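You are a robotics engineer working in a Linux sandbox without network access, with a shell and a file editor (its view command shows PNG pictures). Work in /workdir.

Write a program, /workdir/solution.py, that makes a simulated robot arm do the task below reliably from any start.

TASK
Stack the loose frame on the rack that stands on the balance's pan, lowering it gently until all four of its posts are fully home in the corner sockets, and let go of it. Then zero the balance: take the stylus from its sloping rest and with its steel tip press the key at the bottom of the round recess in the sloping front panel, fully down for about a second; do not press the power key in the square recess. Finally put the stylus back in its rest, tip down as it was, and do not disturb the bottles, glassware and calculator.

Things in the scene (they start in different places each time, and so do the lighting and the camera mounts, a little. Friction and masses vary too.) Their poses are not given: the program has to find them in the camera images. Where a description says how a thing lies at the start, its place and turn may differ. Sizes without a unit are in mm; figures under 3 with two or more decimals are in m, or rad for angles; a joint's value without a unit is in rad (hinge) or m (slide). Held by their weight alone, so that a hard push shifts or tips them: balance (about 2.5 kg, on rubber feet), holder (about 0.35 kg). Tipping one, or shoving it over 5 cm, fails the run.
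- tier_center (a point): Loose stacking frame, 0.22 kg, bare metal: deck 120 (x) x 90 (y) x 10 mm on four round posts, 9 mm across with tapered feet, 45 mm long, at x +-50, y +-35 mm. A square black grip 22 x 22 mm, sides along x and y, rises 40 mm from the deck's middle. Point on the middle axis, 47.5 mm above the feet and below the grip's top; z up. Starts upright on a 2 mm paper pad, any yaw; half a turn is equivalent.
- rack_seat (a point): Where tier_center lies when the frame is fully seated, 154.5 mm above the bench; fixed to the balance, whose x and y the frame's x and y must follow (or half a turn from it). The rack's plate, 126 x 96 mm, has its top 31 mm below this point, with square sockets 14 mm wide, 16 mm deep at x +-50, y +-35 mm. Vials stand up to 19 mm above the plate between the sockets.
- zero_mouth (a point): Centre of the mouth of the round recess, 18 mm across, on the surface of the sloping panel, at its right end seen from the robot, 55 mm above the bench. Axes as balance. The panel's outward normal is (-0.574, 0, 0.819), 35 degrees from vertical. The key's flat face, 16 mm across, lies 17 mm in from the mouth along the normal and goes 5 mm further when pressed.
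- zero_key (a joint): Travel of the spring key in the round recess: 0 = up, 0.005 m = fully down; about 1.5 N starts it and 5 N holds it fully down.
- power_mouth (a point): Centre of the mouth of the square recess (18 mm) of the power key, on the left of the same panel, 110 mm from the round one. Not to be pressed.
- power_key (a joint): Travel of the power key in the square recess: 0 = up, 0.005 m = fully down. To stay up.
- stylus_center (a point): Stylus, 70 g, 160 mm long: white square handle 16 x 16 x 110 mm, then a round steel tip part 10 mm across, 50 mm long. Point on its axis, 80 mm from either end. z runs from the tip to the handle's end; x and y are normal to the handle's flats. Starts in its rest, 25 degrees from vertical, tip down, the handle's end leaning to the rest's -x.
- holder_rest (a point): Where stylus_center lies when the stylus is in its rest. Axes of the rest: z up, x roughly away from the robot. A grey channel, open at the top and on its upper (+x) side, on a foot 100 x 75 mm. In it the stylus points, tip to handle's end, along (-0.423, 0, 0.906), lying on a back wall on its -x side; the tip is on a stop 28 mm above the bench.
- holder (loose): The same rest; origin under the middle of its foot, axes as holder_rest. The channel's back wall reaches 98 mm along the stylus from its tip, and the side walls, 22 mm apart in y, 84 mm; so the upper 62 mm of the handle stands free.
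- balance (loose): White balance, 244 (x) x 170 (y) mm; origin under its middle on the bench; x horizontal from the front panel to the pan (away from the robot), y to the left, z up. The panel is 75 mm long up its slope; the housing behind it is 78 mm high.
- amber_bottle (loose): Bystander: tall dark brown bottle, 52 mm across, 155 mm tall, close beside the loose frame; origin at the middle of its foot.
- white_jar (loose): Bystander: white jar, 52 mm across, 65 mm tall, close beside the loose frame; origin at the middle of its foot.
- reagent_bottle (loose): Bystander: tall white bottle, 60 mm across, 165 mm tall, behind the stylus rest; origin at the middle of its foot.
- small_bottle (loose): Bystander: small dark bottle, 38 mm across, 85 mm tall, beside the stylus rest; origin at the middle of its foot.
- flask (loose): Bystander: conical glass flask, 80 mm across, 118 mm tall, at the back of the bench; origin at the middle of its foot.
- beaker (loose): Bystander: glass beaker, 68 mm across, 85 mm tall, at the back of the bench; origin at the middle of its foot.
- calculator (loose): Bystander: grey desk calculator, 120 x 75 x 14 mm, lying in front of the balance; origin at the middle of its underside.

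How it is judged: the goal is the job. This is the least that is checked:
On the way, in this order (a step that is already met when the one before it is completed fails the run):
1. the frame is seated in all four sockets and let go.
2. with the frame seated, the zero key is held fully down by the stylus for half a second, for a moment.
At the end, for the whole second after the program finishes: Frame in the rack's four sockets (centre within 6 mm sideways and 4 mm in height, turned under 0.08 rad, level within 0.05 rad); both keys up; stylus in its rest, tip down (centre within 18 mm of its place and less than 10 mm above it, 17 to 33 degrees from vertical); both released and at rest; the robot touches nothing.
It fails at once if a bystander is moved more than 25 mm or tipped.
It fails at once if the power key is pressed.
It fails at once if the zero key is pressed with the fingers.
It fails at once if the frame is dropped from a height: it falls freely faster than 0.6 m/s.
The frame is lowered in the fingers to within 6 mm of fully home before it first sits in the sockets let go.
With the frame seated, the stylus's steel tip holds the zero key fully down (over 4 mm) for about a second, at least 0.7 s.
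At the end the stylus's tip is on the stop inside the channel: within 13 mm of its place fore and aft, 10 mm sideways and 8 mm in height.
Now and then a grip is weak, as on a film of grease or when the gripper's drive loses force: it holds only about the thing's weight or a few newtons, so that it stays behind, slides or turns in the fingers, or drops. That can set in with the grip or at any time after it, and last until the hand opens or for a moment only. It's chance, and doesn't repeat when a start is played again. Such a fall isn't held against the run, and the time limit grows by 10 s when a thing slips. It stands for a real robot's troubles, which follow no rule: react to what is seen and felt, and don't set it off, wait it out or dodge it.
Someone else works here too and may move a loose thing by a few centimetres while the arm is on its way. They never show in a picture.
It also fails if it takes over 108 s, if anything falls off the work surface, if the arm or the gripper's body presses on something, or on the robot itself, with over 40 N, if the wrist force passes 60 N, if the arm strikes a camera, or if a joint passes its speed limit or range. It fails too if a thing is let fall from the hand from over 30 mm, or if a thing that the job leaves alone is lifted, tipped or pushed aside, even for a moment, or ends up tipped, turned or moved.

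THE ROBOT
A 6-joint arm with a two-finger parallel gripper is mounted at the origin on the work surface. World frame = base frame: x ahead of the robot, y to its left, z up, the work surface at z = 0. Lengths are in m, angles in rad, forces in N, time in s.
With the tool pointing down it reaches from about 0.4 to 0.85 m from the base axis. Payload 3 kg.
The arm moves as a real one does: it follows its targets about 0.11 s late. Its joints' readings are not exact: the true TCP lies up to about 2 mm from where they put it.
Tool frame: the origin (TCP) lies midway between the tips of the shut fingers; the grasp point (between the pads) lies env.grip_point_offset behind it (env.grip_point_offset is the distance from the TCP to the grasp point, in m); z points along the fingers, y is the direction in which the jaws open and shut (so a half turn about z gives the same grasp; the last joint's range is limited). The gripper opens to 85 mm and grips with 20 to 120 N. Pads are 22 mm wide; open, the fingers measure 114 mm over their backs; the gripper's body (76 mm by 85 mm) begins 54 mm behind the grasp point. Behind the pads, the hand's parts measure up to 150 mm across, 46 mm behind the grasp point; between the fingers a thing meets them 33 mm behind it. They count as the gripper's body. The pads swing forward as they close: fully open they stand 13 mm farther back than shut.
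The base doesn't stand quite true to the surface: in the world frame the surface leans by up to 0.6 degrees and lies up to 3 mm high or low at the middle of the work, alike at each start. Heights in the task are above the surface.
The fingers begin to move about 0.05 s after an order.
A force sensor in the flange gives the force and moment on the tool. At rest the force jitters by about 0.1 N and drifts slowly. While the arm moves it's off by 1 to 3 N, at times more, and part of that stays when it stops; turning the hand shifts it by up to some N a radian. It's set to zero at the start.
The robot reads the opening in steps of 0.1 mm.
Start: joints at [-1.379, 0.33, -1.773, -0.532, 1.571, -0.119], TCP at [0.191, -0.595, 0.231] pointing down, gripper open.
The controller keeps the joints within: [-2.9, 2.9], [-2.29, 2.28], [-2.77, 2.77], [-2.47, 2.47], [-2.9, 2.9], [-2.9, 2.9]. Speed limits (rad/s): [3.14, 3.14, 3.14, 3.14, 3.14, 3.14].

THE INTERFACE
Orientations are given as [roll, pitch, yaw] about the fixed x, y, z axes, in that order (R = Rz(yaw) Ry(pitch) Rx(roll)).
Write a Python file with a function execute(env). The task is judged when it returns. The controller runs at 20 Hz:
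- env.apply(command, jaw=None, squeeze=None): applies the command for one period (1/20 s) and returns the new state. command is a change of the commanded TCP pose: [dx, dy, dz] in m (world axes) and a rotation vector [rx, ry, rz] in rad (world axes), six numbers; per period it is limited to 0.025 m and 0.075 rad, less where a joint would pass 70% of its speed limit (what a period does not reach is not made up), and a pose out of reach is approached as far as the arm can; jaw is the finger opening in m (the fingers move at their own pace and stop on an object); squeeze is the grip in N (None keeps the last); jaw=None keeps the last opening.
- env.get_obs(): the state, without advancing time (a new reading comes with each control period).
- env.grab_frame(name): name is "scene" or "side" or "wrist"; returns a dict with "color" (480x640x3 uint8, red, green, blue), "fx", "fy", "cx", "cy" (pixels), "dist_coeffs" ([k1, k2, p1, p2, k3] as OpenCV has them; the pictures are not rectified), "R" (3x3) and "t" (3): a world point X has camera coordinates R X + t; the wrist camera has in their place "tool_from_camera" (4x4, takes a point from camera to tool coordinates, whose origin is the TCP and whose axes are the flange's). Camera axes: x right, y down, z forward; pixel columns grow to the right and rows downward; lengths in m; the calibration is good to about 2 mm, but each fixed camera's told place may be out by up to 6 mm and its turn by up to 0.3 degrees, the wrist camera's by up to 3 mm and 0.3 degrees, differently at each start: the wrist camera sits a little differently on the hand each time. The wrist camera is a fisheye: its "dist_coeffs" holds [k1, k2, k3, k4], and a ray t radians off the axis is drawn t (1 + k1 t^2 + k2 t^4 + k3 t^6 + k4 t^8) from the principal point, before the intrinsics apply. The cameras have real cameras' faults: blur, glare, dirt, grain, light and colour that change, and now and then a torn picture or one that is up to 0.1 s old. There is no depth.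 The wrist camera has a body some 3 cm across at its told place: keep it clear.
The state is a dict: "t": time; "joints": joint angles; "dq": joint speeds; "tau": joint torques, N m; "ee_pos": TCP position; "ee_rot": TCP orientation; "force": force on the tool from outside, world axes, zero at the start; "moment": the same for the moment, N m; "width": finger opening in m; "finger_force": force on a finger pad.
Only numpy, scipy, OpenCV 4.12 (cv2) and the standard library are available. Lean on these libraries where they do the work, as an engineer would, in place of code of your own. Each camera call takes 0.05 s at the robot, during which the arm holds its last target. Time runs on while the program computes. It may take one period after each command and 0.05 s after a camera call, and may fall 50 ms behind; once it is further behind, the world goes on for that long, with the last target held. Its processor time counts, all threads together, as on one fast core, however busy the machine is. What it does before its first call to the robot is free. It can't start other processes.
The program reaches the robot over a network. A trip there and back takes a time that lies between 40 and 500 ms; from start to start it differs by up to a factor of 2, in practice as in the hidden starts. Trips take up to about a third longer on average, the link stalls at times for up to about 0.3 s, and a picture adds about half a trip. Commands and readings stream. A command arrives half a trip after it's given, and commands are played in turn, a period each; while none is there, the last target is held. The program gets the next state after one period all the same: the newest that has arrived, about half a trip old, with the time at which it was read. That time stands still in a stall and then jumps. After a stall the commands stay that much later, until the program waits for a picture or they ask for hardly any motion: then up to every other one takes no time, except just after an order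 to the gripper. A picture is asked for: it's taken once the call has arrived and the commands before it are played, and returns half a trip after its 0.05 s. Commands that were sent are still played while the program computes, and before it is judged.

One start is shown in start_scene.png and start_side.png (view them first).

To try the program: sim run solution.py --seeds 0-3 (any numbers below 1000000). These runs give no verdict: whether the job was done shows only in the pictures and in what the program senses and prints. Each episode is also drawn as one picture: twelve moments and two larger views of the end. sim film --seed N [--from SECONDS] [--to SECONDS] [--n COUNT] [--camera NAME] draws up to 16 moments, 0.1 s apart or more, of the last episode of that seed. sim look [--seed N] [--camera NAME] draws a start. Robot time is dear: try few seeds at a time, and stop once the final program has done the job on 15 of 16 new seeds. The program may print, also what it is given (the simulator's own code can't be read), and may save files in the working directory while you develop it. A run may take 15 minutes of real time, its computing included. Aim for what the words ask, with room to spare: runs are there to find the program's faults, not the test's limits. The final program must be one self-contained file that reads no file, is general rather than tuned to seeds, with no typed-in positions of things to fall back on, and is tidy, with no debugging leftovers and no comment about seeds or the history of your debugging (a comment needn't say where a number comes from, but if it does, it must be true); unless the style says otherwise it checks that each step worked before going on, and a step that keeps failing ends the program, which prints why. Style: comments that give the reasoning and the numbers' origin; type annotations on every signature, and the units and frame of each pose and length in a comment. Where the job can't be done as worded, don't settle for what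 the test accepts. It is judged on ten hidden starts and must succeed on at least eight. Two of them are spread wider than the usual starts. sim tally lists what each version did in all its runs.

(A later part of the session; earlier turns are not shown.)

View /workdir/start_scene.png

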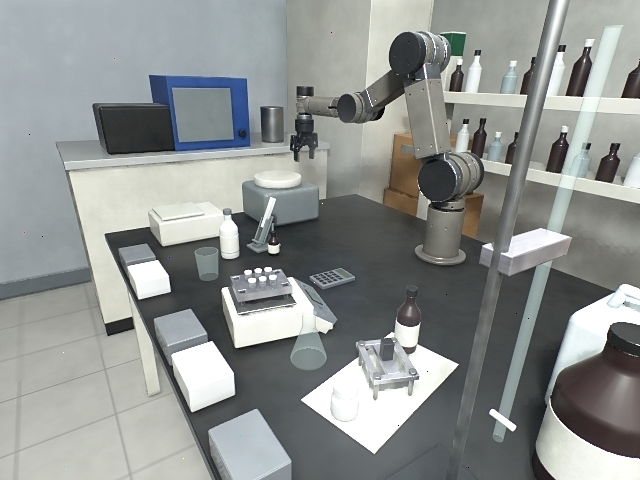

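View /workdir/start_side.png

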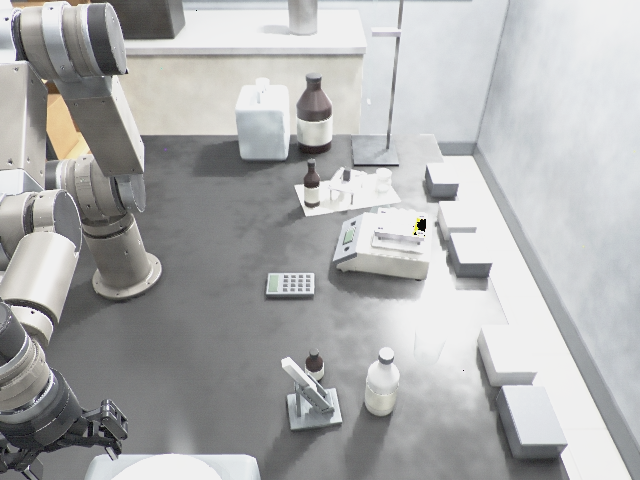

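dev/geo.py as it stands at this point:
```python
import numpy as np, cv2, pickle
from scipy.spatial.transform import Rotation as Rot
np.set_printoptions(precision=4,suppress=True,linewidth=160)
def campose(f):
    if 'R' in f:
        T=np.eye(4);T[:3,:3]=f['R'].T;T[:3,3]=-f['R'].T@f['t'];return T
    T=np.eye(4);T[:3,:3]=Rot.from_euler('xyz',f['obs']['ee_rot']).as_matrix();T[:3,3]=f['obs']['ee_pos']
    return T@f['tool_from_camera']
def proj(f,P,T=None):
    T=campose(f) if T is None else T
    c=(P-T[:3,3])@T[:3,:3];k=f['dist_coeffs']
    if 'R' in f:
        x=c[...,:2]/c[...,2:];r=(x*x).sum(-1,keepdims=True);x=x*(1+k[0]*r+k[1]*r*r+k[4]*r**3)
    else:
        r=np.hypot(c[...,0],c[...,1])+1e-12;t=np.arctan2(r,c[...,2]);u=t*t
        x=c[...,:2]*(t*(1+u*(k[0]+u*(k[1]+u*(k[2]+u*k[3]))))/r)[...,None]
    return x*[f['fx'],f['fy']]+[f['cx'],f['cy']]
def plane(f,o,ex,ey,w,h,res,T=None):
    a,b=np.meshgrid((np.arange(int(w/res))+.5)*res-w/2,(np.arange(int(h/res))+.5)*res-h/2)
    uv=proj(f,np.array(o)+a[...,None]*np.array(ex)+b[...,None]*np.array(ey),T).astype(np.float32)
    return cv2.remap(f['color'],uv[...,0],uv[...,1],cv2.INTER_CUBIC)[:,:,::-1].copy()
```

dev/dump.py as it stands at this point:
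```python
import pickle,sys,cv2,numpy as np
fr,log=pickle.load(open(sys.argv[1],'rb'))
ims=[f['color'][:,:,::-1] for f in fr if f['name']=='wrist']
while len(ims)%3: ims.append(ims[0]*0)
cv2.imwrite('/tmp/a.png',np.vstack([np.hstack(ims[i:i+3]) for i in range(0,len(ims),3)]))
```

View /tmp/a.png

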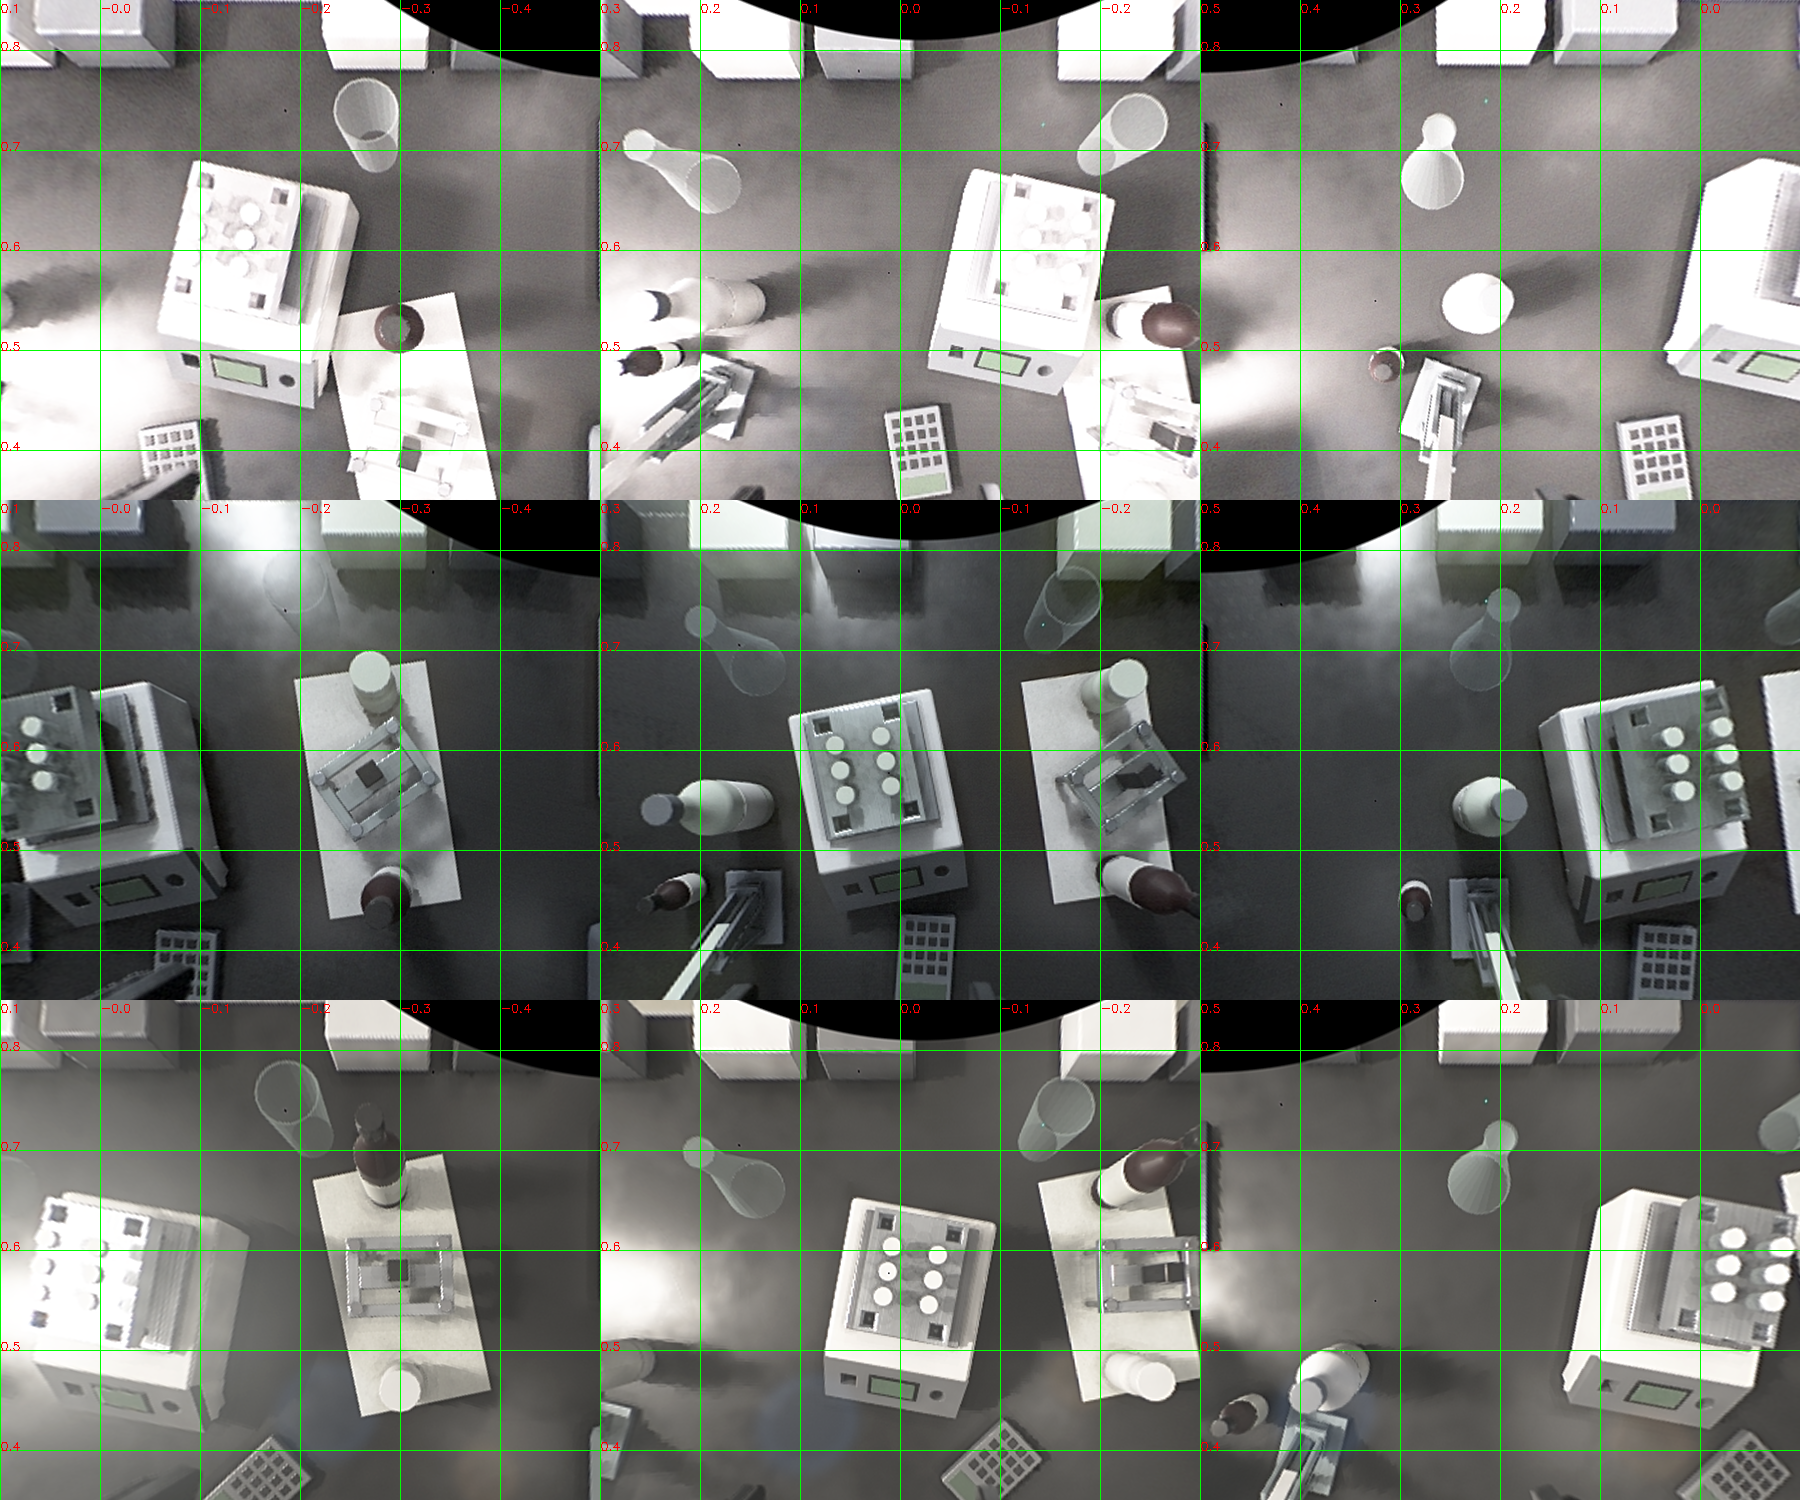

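```bash
cd /workdir/dev; cat > kin.py <<'E'
from geo import *
from scipy.optimize import least_squares
fr,log=pickle.load(open('../data/s1.pkl','rb'))
q=np.array([o['joints'] for o in log]);p=np.array([o['ee_pos'] for o in log])
c,s=np.cos(q[:,0]),np.sin(q[:,0])
r=c*p[:,0]+s*p[:,1];l=-s*p[:,0]+c*p[:,1]
print(l.mean(),l.std())
a=q[:,1];b=q[:,1]-q[:,2];o=np.ones_like(a);z=0*a
A=np.r_[np.c_[o,z,np.sin(a),np.cos(a),np.sin(b),np.cos(b)],np.c_[z,o,np.cos(a),-np.sin(a),np.cos(b),-np.sin(b)]]
x=np.linalg.lstsq(A,np.r_[r,p[:,2]],rcond=None);print(x[0],np.sqrt(x[1]/len(A)))
print(np.array([np.r_[o['t'],o['ee_pos'],o['force'],o['moment']] for o in log[:90]]))
E
python3 kin.py
cat > close.py <<'E'
import numpy as np, pickle, time, os
from scipy.spatial.transform import Rotation as Rot
def down(yaw,pitch=0): return Rot.from_euler('z',yaw)*Rot.from_euler('y',-pitch)*Rot.from_euler('x',np.pi)
def execute(env):
    np.set_printoptions(precision=4,suppress=True)
    o=env.get_obs(); S={'p':o['ee_pos'].copy(),'R':Rot.from_euler('xyz',o['ee_rot'])}
    log=[];fr=[]
    def move(p,R,v=0.35,w=1.2):
        p=np.array(p,float);d=p-S['p'];r=(R*S['R'].inv()).as_rotvec()
        n=int(max(np.linalg.norm(d)/v,np.linalg.norm(r)/w)*1.57*20)+3
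        s=(1-np.cos(np.linspace(0,np.pi,n+1)))/2
        for k in np.diff(s):
            o=env.apply(np.r_[d*k,r*k]);log.append(o)
        S['p']=p;S['R']=R
    def snap(names=('wrist',)):
        for i in range(8): log.append(env.apply(np.zeros(6)))
        for n in names:
            t0=env.get_obs()['t'];f=env.grab_frame(n);f['name']=n;f['obs']=env.get_obs();fr.append(f)
            print(n,t0,f['obs']['t'],f['obs']['ee_pos']-S['p'],f['obs']['force'],f['obs']['joints'])
    move([0.5,-0.3,0.25],down(-0.3))
    move([0.55,-0.27,0.19],down(0));snap()
    move([0.576,-0.27,0.13],down(-0.95));snap()
    move([0.576,-0.27,0.13],down(0.62));snap()
    move([0.576,-0.27,0.22],down(0.62))
    move([0.55,0.035,0.19],down(0.2));snap()
    move([0.577,0.035,0.19],down(1.77));snap()
    move([0.577,0.035,0.19],down(-1.37));snap()
    move([0.42,0.0,0.17],down(0.2,0.3));snap()
    move([0.38,-0.02,0.14],down(0.2,0.61));snap()
    move([0.38,0.0,0.25],down(0.2,0.44))
    move([0.34,0.2,0.21],down(0,0.44));snap()
    move([0.42,0.2,0.23],down(0,0));snap()
    move([0.42,0.33,0.22],down(-1.57,0));snap()
    move([0.42,0.33,0.15],down(-1.57,0.3));snap()
    k=len(os.listdir('data'))
    pickle.dump((fr,log),open(f'data/c{k}.pkl','wb'))
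E
cd ..; sim run dev/close.py --seeds 1; python3 dev/dump.py data/c3.pkl
```

View /tmp/a.png

```text
0.07419099791015589 1.4730704343074031e-06
[ 0.2363  0.0454  0.3633 -0.0016  0.3118 -0.0008] [0.001]
[[ 0.      0.1912 -0.5948  0.2307  0.      0.      0.      0.0087  0.0058  0.0033]
 [ 0.0083  0.1912 -0.5948  0.2307  0.157   0.011  -0.1961  0.0022  0.0021  0.0067]
 [ 0.0667  0.1912 -0.5948  0.2307 -0.0083  0.0719 -0.0089 -0.0102  0.0029  0.004 ]
 [ 0.1167  0.1912 -0.5948  0.2307  0.3106 -0.0251 -0.1031  0.0028  0.0014  0.0023]
 [ 0.175   0.1912 -0.5948  0.2307  0.044  -0.1406 -0.2546  0.0054  0.0008 -0.0021]
 [ 0.9     0.1912 -0.5948  0.2307 -0.0017 -0.0984 -0.034   0.0123  0.0005  0.0003]
 [ 0.9583  0.1912 -0.5948  0.2307 -0.0503  0.2727  0.0519 -0.0031  0.0045  0.0053]
 [ 1.0083  0.1912 -0.5948  0.2307 -0.0699 -0.0755  0.0032 -0.0026  0.0058  0.0042]
 [ 1.0583  0.1912 -0.5948  0.2307  0.1381 -0.1906 -0.0312 -0.0007  0.0032  0.0013]
 [ 1.1     0.1912 -0.5948  0.2307 -0.1388 -0.098   0.0721 -0.0035 -0.0125 -0.0054]
 [ 1.15    0.1912 -0.5948  0.2307  0.0307  0.1403  0.0383  0.0081 -0.0019 -0.0014]
 [ 1.1917  0.1912 -0.5948  0.2307 -0.2416 -0.0988 -0.2257  0.0004  0.0042 -0.0081]
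 [ 1.2417  0.1914 -0.5942  0.231  -1.044  -0.7642 -0.1866 -0.051   0.0838  0.004 ]
 [ 1.3083  0.1939 -0.5908  0.2316 -0.5803  0.2583  1.0039 -0.0171  0.0237  0.0005]
 [ 1.35    0.1965 -0.5876  0.2323 -0.379  -0.5213  0.0749 -0.0222  0.0272 -0.0173]
 [ 1.4     0.2004 -0.583   0.2334  0.4473 -0.0932 -0.3694 -0.0205  0.0096  0.0126]
 [ 1.4583  0.2059 -0.5765  0.2351  0.4653  1.2058 -0.954  -0.0211  0.0112 -0.0029]
 [ 1.4667  0.2068 -0.5755  0.2353  0.6522  0.81   -0.9918 -0.0085  0.014   0.0098]
 [ 1.5583  0.2176 -0.5631  0.2386 -0.2154  0.4501  0.0992 -0.0064  0.0164  0.0127]
 [ 1.5917  0.2219 -0.5582  0.24   -0.2391  2.1454 -0.9456  0.0119 -0.0112  0.017 ]
 [ 1.6333  0.2274 -0.552   0.2417 -0.387   1.4323 -0.8821 -0.0221  0.0256  0.0043]
 [ 1.675   0.2334 -0.5453  0.2437 -0.7284  0.9868  0.4127 -0.0272  0.0043  0.0155]
 [ 1.7583  0.2463 -0.5297  0.2471 -0.3575  0.4826 -0.1462 -0.0155  0.0106  0.0167]
 [ 1.8167  0.2563 -0.5177  0.2498  1.1482  1.9887  0.759  -0.0069  0.0099  0.0293]
 [ 1.85    0.2622 -0.5105  0.2514  1.8122  1.8412  2.5783  0.0031  0.0116  0.027 ]
 [ 1.9083  0.273  -0.4975  0.2543  1.9963  2.1585  1.2354 -0.0086  0.0152  0.0282]
 [ 1.9583  0.2825 -0.4859  0.2569  1.4922  1.7145 -0.3352 -0.0042  0.001   0.0259]
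 [ 2.0083  0.2923 -0.4741  0.2595  1.8606  1.6373 -0.8818  0.0113  0.0012  0.0362]
 [ 2.0667  0.3039 -0.46    0.2626  1.3265  2.5148 -0.1718  0.0085 -0.0042  0.0417]
 [ 2.1083  0.3123 -0.4498  0.2649  1.3319  3.0435 -0.2226  0.0079 -0.0128  0.0474]
 [ 2.1583  0.3224 -0.4375  0.2676  2.9656  3.5394 -0.9934  0.0209 -0.0017  0.0492]
 [ 2.1917  0.3292 -0.4293  0.2694  3.6827  4.7684 -0.857   0.0202 -0.009   0.0526]
 [ 2.2583  0.3426 -0.413   0.273   3.8829  4.355  -0.0422  0.0302 -0.0102  0.0621]
 [ 2.3083  0.3525 -0.4009  0.2756  3.6666  3.5821  1.0032  0.0224 -0.0081  0.0663]
 [ 2.3583  0.3618 -0.3896  0.2781  2.4076  4.0047  0.9813  0.0447 -0.0128  0.0704]
 [ 2.4083  0.37   -0.3794  0.2803  2.4416  3.0439  0.8603  0.0011 -0.0079  0.0791]
 [ 2.45    0.3768 -0.3706  0.2816  2.4486  2.6496  0.4764  0.0047 -0.0022  0.0752]
 [ 2.5083  0.3862 -0.3577  0.283   2.3252  5.6229  0.8543  0.0315  0.006   0.0785]
 [ 2.55    0.3926 -0.3485  0.2835  2.8285  4.9943 -0.5659  0.0246 -0.0296  0.0898]
 [ 2.6     0.3999 -0.3379  0.2841  2.0956  5.7136 -0.3563  0.0458 -0.0076  0.0878]
 [ 2.65    0.4073 -0.3285  0.2858  3.3067  5.4286  0.8962  0.0471 -0.0381  0.098 ]
 [ 2.7083  0.4155 -0.3186  0.288   3.2018  4.0357  0.6588  0.0372 -0.0309  0.0989]
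 [ 2.7583  0.4218 -0.3108  0.2897  2.2539  4.9919  1.7989  0.0442 -0.0335  0.0857]
 [ 2.8     0.4267 -0.3049  0.291   2.8219  5.3069  1.1174  0.0483 -0.0397  0.0966]
 [ 2.8583  0.4326 -0.2975  0.2927  3.5956  6.2034 -1.206   0.0621 -0.0303  0.1034]
 [ 2.9083  0.4371 -0.2923  0.2945  2.7075  5.5319 -0.3538  0.0655 -0.0218  0.1067]
 [ 2.95    0.4405 -0.2888  0.2962  1.9907  5.6158  0.2571  0.0511 -0.0403  0.0973]
 [ 3.      0.4438 -0.2854  0.298   2.1801  5.7853  0.0017  0.0461 -0.0314  0.1063]
 [ 3.0583  0.4466 -0.2825  0.2997  3.0599  5.7529  0.0076  0.066  -0.0394  0.1072]
 [ 3.1     0.448  -0.2812  0.3005  2.5279  6.2168 -0.0201  0.0547 -0.0255  0.1074]
 [ 3.5     0.4498 -0.2802  0.3017  2.8818  6.3317 -0.4084  0.0319 -0.0115  0.1183]
 [ 3.55    0.4498 -0.2802  0.3014  3.3139  6.5478 -0.3043  0.0354 -0.0129  0.1178]
 [ 3.6     0.4499 -0.2803  0.3012  3.188   6.2744 -0.633   0.03   -0.0156  0.1178]
 [ 3.65    0.4499 -0.2803  0.301   2.9488  6.1707 -0.4811  0.0324 -0.0176  0.1048]
 [ 3.7083  0.4499 -0.2803  0.301   2.7771  5.7138 -0.4673 -0.0175  0.028   0.1177]
 [ 3.75    0.4502 -0.2798  0.301   3.5343  6.1351 -0.3922  0.0259 -0.0017  0.1176]
 [ 3.8167  0.4511 -0.2784  0.301   3.1186  5.8473 -0.6507  0.0145  0.0025  0.1136]
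 [ 3.8583  0.4519 -0.277   0.301   2.7665  5.4828 -1.1437 -0.0087 -0.0302  0.108 ]
 [ 3.9083  0.4525 -0.2738  0.3011  1.9926  4.9119  0.1641 -0.0352 -0.0282  0.1167]
 [ 3.9583  0.4527 -0.2682  0.3009  2.0191  5.1001 -0.9889 -0.0292 -0.0255  0.1074]
 [ 4.      0.4527 -0.262   0.3005  2.4457  5.7744 -0.9987 -0.01   -0.0073  0.1089]
 [ 4.05    0.453  -0.2532  0.3004  2.8516  6.2181  0.1657 -0.0037 -0.0056  0.1056]
 [ 4.0917  0.4536 -0.2449  0.3005  2.9161  5.5237 -0.5492  0.0027  0.009   0.1047]
 [ 4.1583  0.4547 -0.23    0.3007  3.2211  5.7082  0.5928 -0.0006 -0.0069  0.1116]
 [ 4.2083  0.4556 -0.2175  0.3008  3.4258  5.3271 -0.3383  0.0003  0.0011  0.1042]
 [ 4.2583  0.4566 -0.2041  0.3008  3.1522  4.5536  0.2419  0.0111 -0.0116  0.1146]
 [ 4.2833  0.4572 -0.1971  0.3009  2.8501  6.5698 -0.5122  0.0171 -0.0091  0.1214]
 [ 4.325   0.4581 -0.185   0.3009  2.7821  6.0599  0.0461  0.0198 -0.0115  0.1144]
 [ 4.4     0.4597 -0.1623  0.3009  2.4887  6.9275  1.7709  0.0131 -0.019   0.1235]
 [ 4.4583  0.4611 -0.1443  0.301   2.5577  6.8337  0.6514  0.0238 -0.0116  0.1218]
 [ 4.5     0.462  -0.1313  0.301   2.8215  7.6327  1.3281  0.0342 -0.0243  0.1243]
 [ 4.55    0.4631 -0.1159  0.301   4.5956  7.4526  1.2165  0.0463 -0.0103  0.1333]
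 [ 4.6167  0.4645 -0.0958  0.301   3.2941  7.3015  0.2279  0.051  -0.0112  0.1183]
 [ 4.6417  0.465  -0.0885  0.301   4.1331  6.9717  0.45    0.0398 -0.0179  0.1204]
 [ 4.7083  0.4663 -0.0699  0.301   3.9058  5.8647 -0.674   0.0665  0.0009  0.1275]
 [ 4.75    0.467  -0.059   0.301   3.2773  8.0098  0.8866  0.063  -0.0187  0.1458]
 [ 4.8     0.4679 -0.0468  0.301   2.7297  8.0072  0.714   0.0686 -0.0225  0.1396]
 [ 4.85    0.4686 -0.0358  0.301   3.3503  8.0979  0.3614  0.0691 -0.0221  0.1279]
 [ 4.9083  0.4693 -0.0248  0.301   2.2191  7.8932 -0.4823  0.0712 -0.0185  0.1328]
 [ 4.9583  0.4696 -0.0168  0.301   1.4889  7.328  -0.1501  0.0811 -0.0127  0.1528]
 [ 5.0083  0.4698 -0.0104  0.301   2.0764  8.5377  0.3529  0.0959 -0.0087  0.1416]
 [ 5.0583  0.4699 -0.0057  0.301   1.6262  8.6717  0.1309  0.1001 -0.0055  0.1324]
 [ 5.1083  0.4699 -0.0027  0.301   2.7138  8.5242  0.4182  0.0765 -0.0109  0.1482]
 [ 5.5     0.4699 -0.0002  0.301   2.6017  7.9473  0.3053  0.0331 -0.0177  0.1495]
 [ 5.55    0.4699 -0.0002  0.301   2.4264  8.1398  0.3463  0.0357 -0.0157  0.1482]
 [ 5.5917  0.4699 -0.0002  0.301   2.6347  8.1904  0.2434  0.0413 -0.0184  0.1453]
 [ 5.65    0.4699 -0.0002  0.301   2.3124  8.1485  0.146   0.0385 -0.0152  0.1454]
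 [ 5.7     0.4699 -0.0002  0.301   2.6016  8.0876  0.2326  0.0209 -0.0273  0.1332]
 [ 5.75    0.4699 -0.      0.301   2.669   7.942   0.1238  0.0086 -0.0187  0.1351]
 [ 5.8     0.4698  0.0014  0.3008  2.6363  7.1193  0.0318  0.0011 -0.0187  0.1281]]
seed 1: ran (32.72 s)
  peaks (forces smoothed over 0.04 s; joint_speed as a share of its limit): {'wrist_N': 1.61, 'joint_speed': 0.7}
  printed:
    wrist 2.8667 3.2083 [-0.0003 -0.0003  0.0005] [ 2.5542  8.0732 -0.36  ] [-0.5785  0.3664 -1.8769 -0.6729  1.5708 -0.5782]
    wrist 4.9583 5.3083 [ 0.0001 -0.0001  0.0006] [1.5042 1.7347 0.5884] [-0.5553  0.5344 -1.8541 -0.8189  1.5708  0.3944]
    wrist 7.9083 8.225 [ 0.0001 -0.0001  0.0006] [-0.1093 10.9066  0.8179] [-0.5553  0.5345 -1.8541 -0.8189  1.5708 -1.1756]
    wrist 10.7 11.0417 [ 0.0001 -0.0001  0.0011] [ 2.1669  8.7737 -0.0731] [-0.0722  0.2228 -2.0821 -0.7359  1.5721 -0.2722]
    wrist 13.65 13.9833 [-0.0001 -0.0002  0.0006] [-7.5707 11.9403 -0.059 ] [-0.0691  0.2866 -1.9942 -0.7101  1.5721 -1.8387]
    wrist 18.6333 18.9667 [-0.0001 -0.      0.0006] [-0.6073 -0.493  -0.0888] [-0.0678  0.2868 -1.9937 -0.7096  1.5697  1.302 ]
    wrist 21.5667 21.9417 [ 0.     -0.0003  0.0006] [0.2088 8.7705 1.9421] [-0.2492  0.1605 -2.7725 -1.6352  1.6993 -0.4313]
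    wrist 22.85 23.2167 [ 0.0744 -0.0021  0.0132] [-1.245   8.6557  3.0026] [-0.355   0.7959 -2.7729 -2.469   1.8523 -0.4882]
    wrist 25.3167 25.6667 [ 0.077  -0.0063 -0.0078] [0.2966 7.8468 2.1843] [ 0.3338  0.2235 -2.6696 -1.7091  1.4478  0.3088]
    wrist 26.7667 27.1417 [ 0.0737 -0.0058 -0.0089] [ 2.5449  7.852  -0.256 ] [ 0.2308  0.1122 -2.0851 -0.6154  1.5791  0.2313]
    wrist 29.7583 30.0917 [ 0.0735 -0.0061 -0.0093] [-1.9972 -1.1703 -0.0234] [ 0.4507  0.2764 -1.937  -0.6536  1.5814  2.0212]
    wrist 30.9917 31.3333 [ 0.0739 -0.0058 -0.0088] [-1.7887  0.8315  1.386 ] [ 0.549   0.4495 -1.8471 -0.5805  1.3243  2.1366]
seed 1 drawn, picture: /workdir/pics/film_5_1.png
1 run
```

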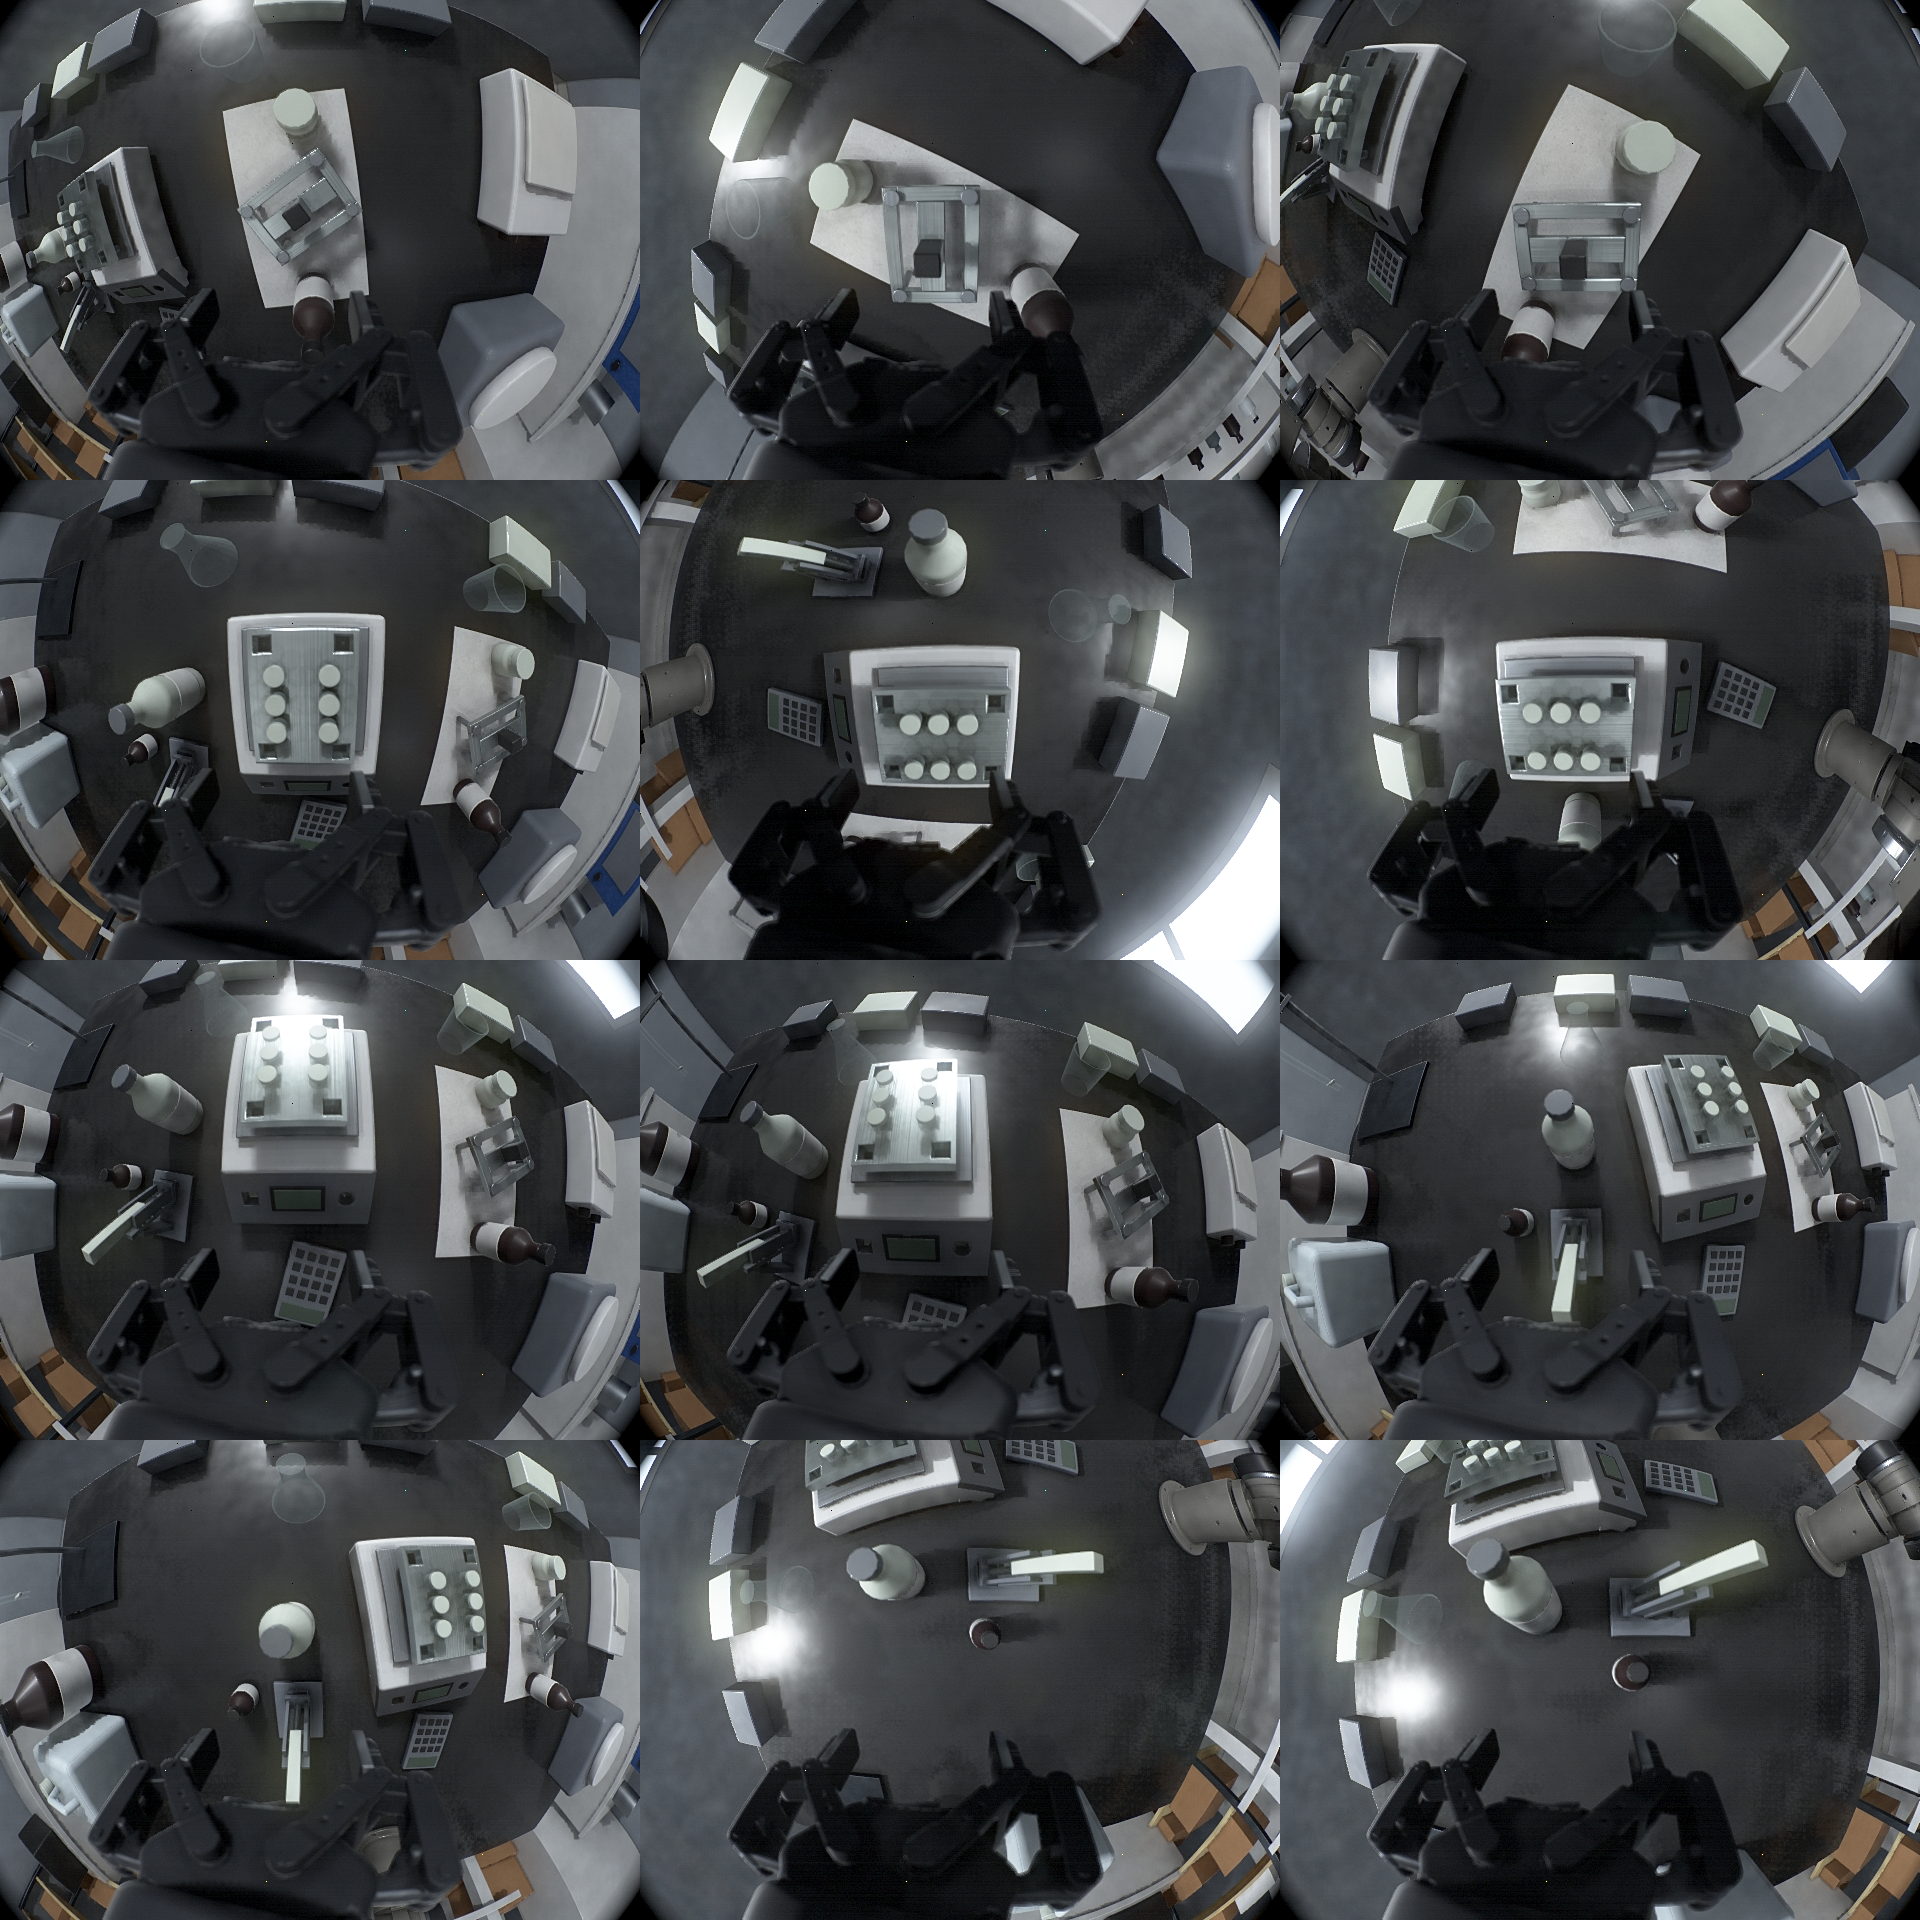

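```bash
cd /workdir/dev; cat > kin.py <<'E'
from geo import *
from scipy.optimize import least_squares
fr,log=pickle.load(open('../data/c3.pkl','rb'))
log+=pickle.load(open('../data/s1.pkl','rb'))[1]
q=np.array([o['joints'] for o in log]);p=np.array([o['ee_pos'] for o in log]);R=Rot.from_euler('xyz',[o['ee_rot'] for o in log]).as_matrix()
rz=lambda a:Rot.from_euler('z',a[:,None]).as_matrix();ry=lambda a:Rot.from_euler('y',a[:,None]).as_matrix()
R1=rz(q[:,0]);R2=R1@ry(q[:,1]);R3=R2@ry(-q[:,2]);R4=R3@ry(q[:,3])
print((R4.transpose(0,2,1)@R)[[0,430,450,560]],q[[0,430,450,560]])
cols=[np.tile([0,0,1.],(len(q),1)),R1[:,:,0],R1[:,:,1],R2[:,:,0],R2[:,:,2],R3[:,:,0],R3[:,:,2],R4[:,:,0],R4[:,:,2],R[:,:,2]]
A=np.stack([c.ravel() for c in cols],1);x=np.linalg.lstsq(A,p.ravel(),rcond=None);print(x[0],np.sqrt(x[1]/len(A)))
E
python3 kin.py
cat > z.py <<'E'
from geo import *
fr,log=pickle.load(open('../data/c3.pkl','rb'))
def crop(i,x,y,w=200,h=200,k=3.2):
    im=fr[i]['color'][y:y+h,x:x+w,::-1];im=(255*(im/255.)**.6).astype(np.uint8)
    return cv2.resize(im,None,fx=k,fy=k,interpolation=cv2.INTER_CUBIC)
cv2.imwrite('/tmp/a.png',np.vstack([np.hstack([crop(1,195,140),crop(2,200,140),crop(7,430,130)]),np.hstack([crop(6,60,150),crop(11,310,50),crop(9,200,200)]),np.hstack([crop(3,205,125),crop(7,175,130),crop(4,175,130)])]))
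E
python3 z.py
```

View /tmp/a.png

```text
[[[-0.      0.      1.    ]
  [ 0.1187 -0.9929  0.    ]
  [ 0.9929  0.1187 -0.    ]]

 [[-0.0817  0.1732  0.9815]
  [ 0.4186 -0.8877  0.1915]
  [ 0.9045  0.4265 -0.    ]]

 [[-0.0342 -0.111   0.9932]
  [-0.2926 -0.9492 -0.1162]
  [ 0.9556 -0.2946 -0.    ]]

 [[ 0.     -0.      1.    ]
  [ 0.1361 -0.9907 -0.    ]
  [ 0.9907  0.1361 -0.    ]]] [[-1.3788  0.3304 -1.7733 -0.5317  1.5708 -0.119 ]
 [-0.2768 -0.0323 -2.6571 -1.4127  1.7635 -0.4406]
 [ 0.3239  0.2192 -2.6766 -1.7076  1.4543  0.299 ]
 [-1.3603  0.3061 -1.7977 -0.5317  1.5708 -0.1365]]
[ 0.2755 -0.      0.0742  0.      0.3619 -0.      0.3148 -0.      0.232   0.2269] [0.]
```

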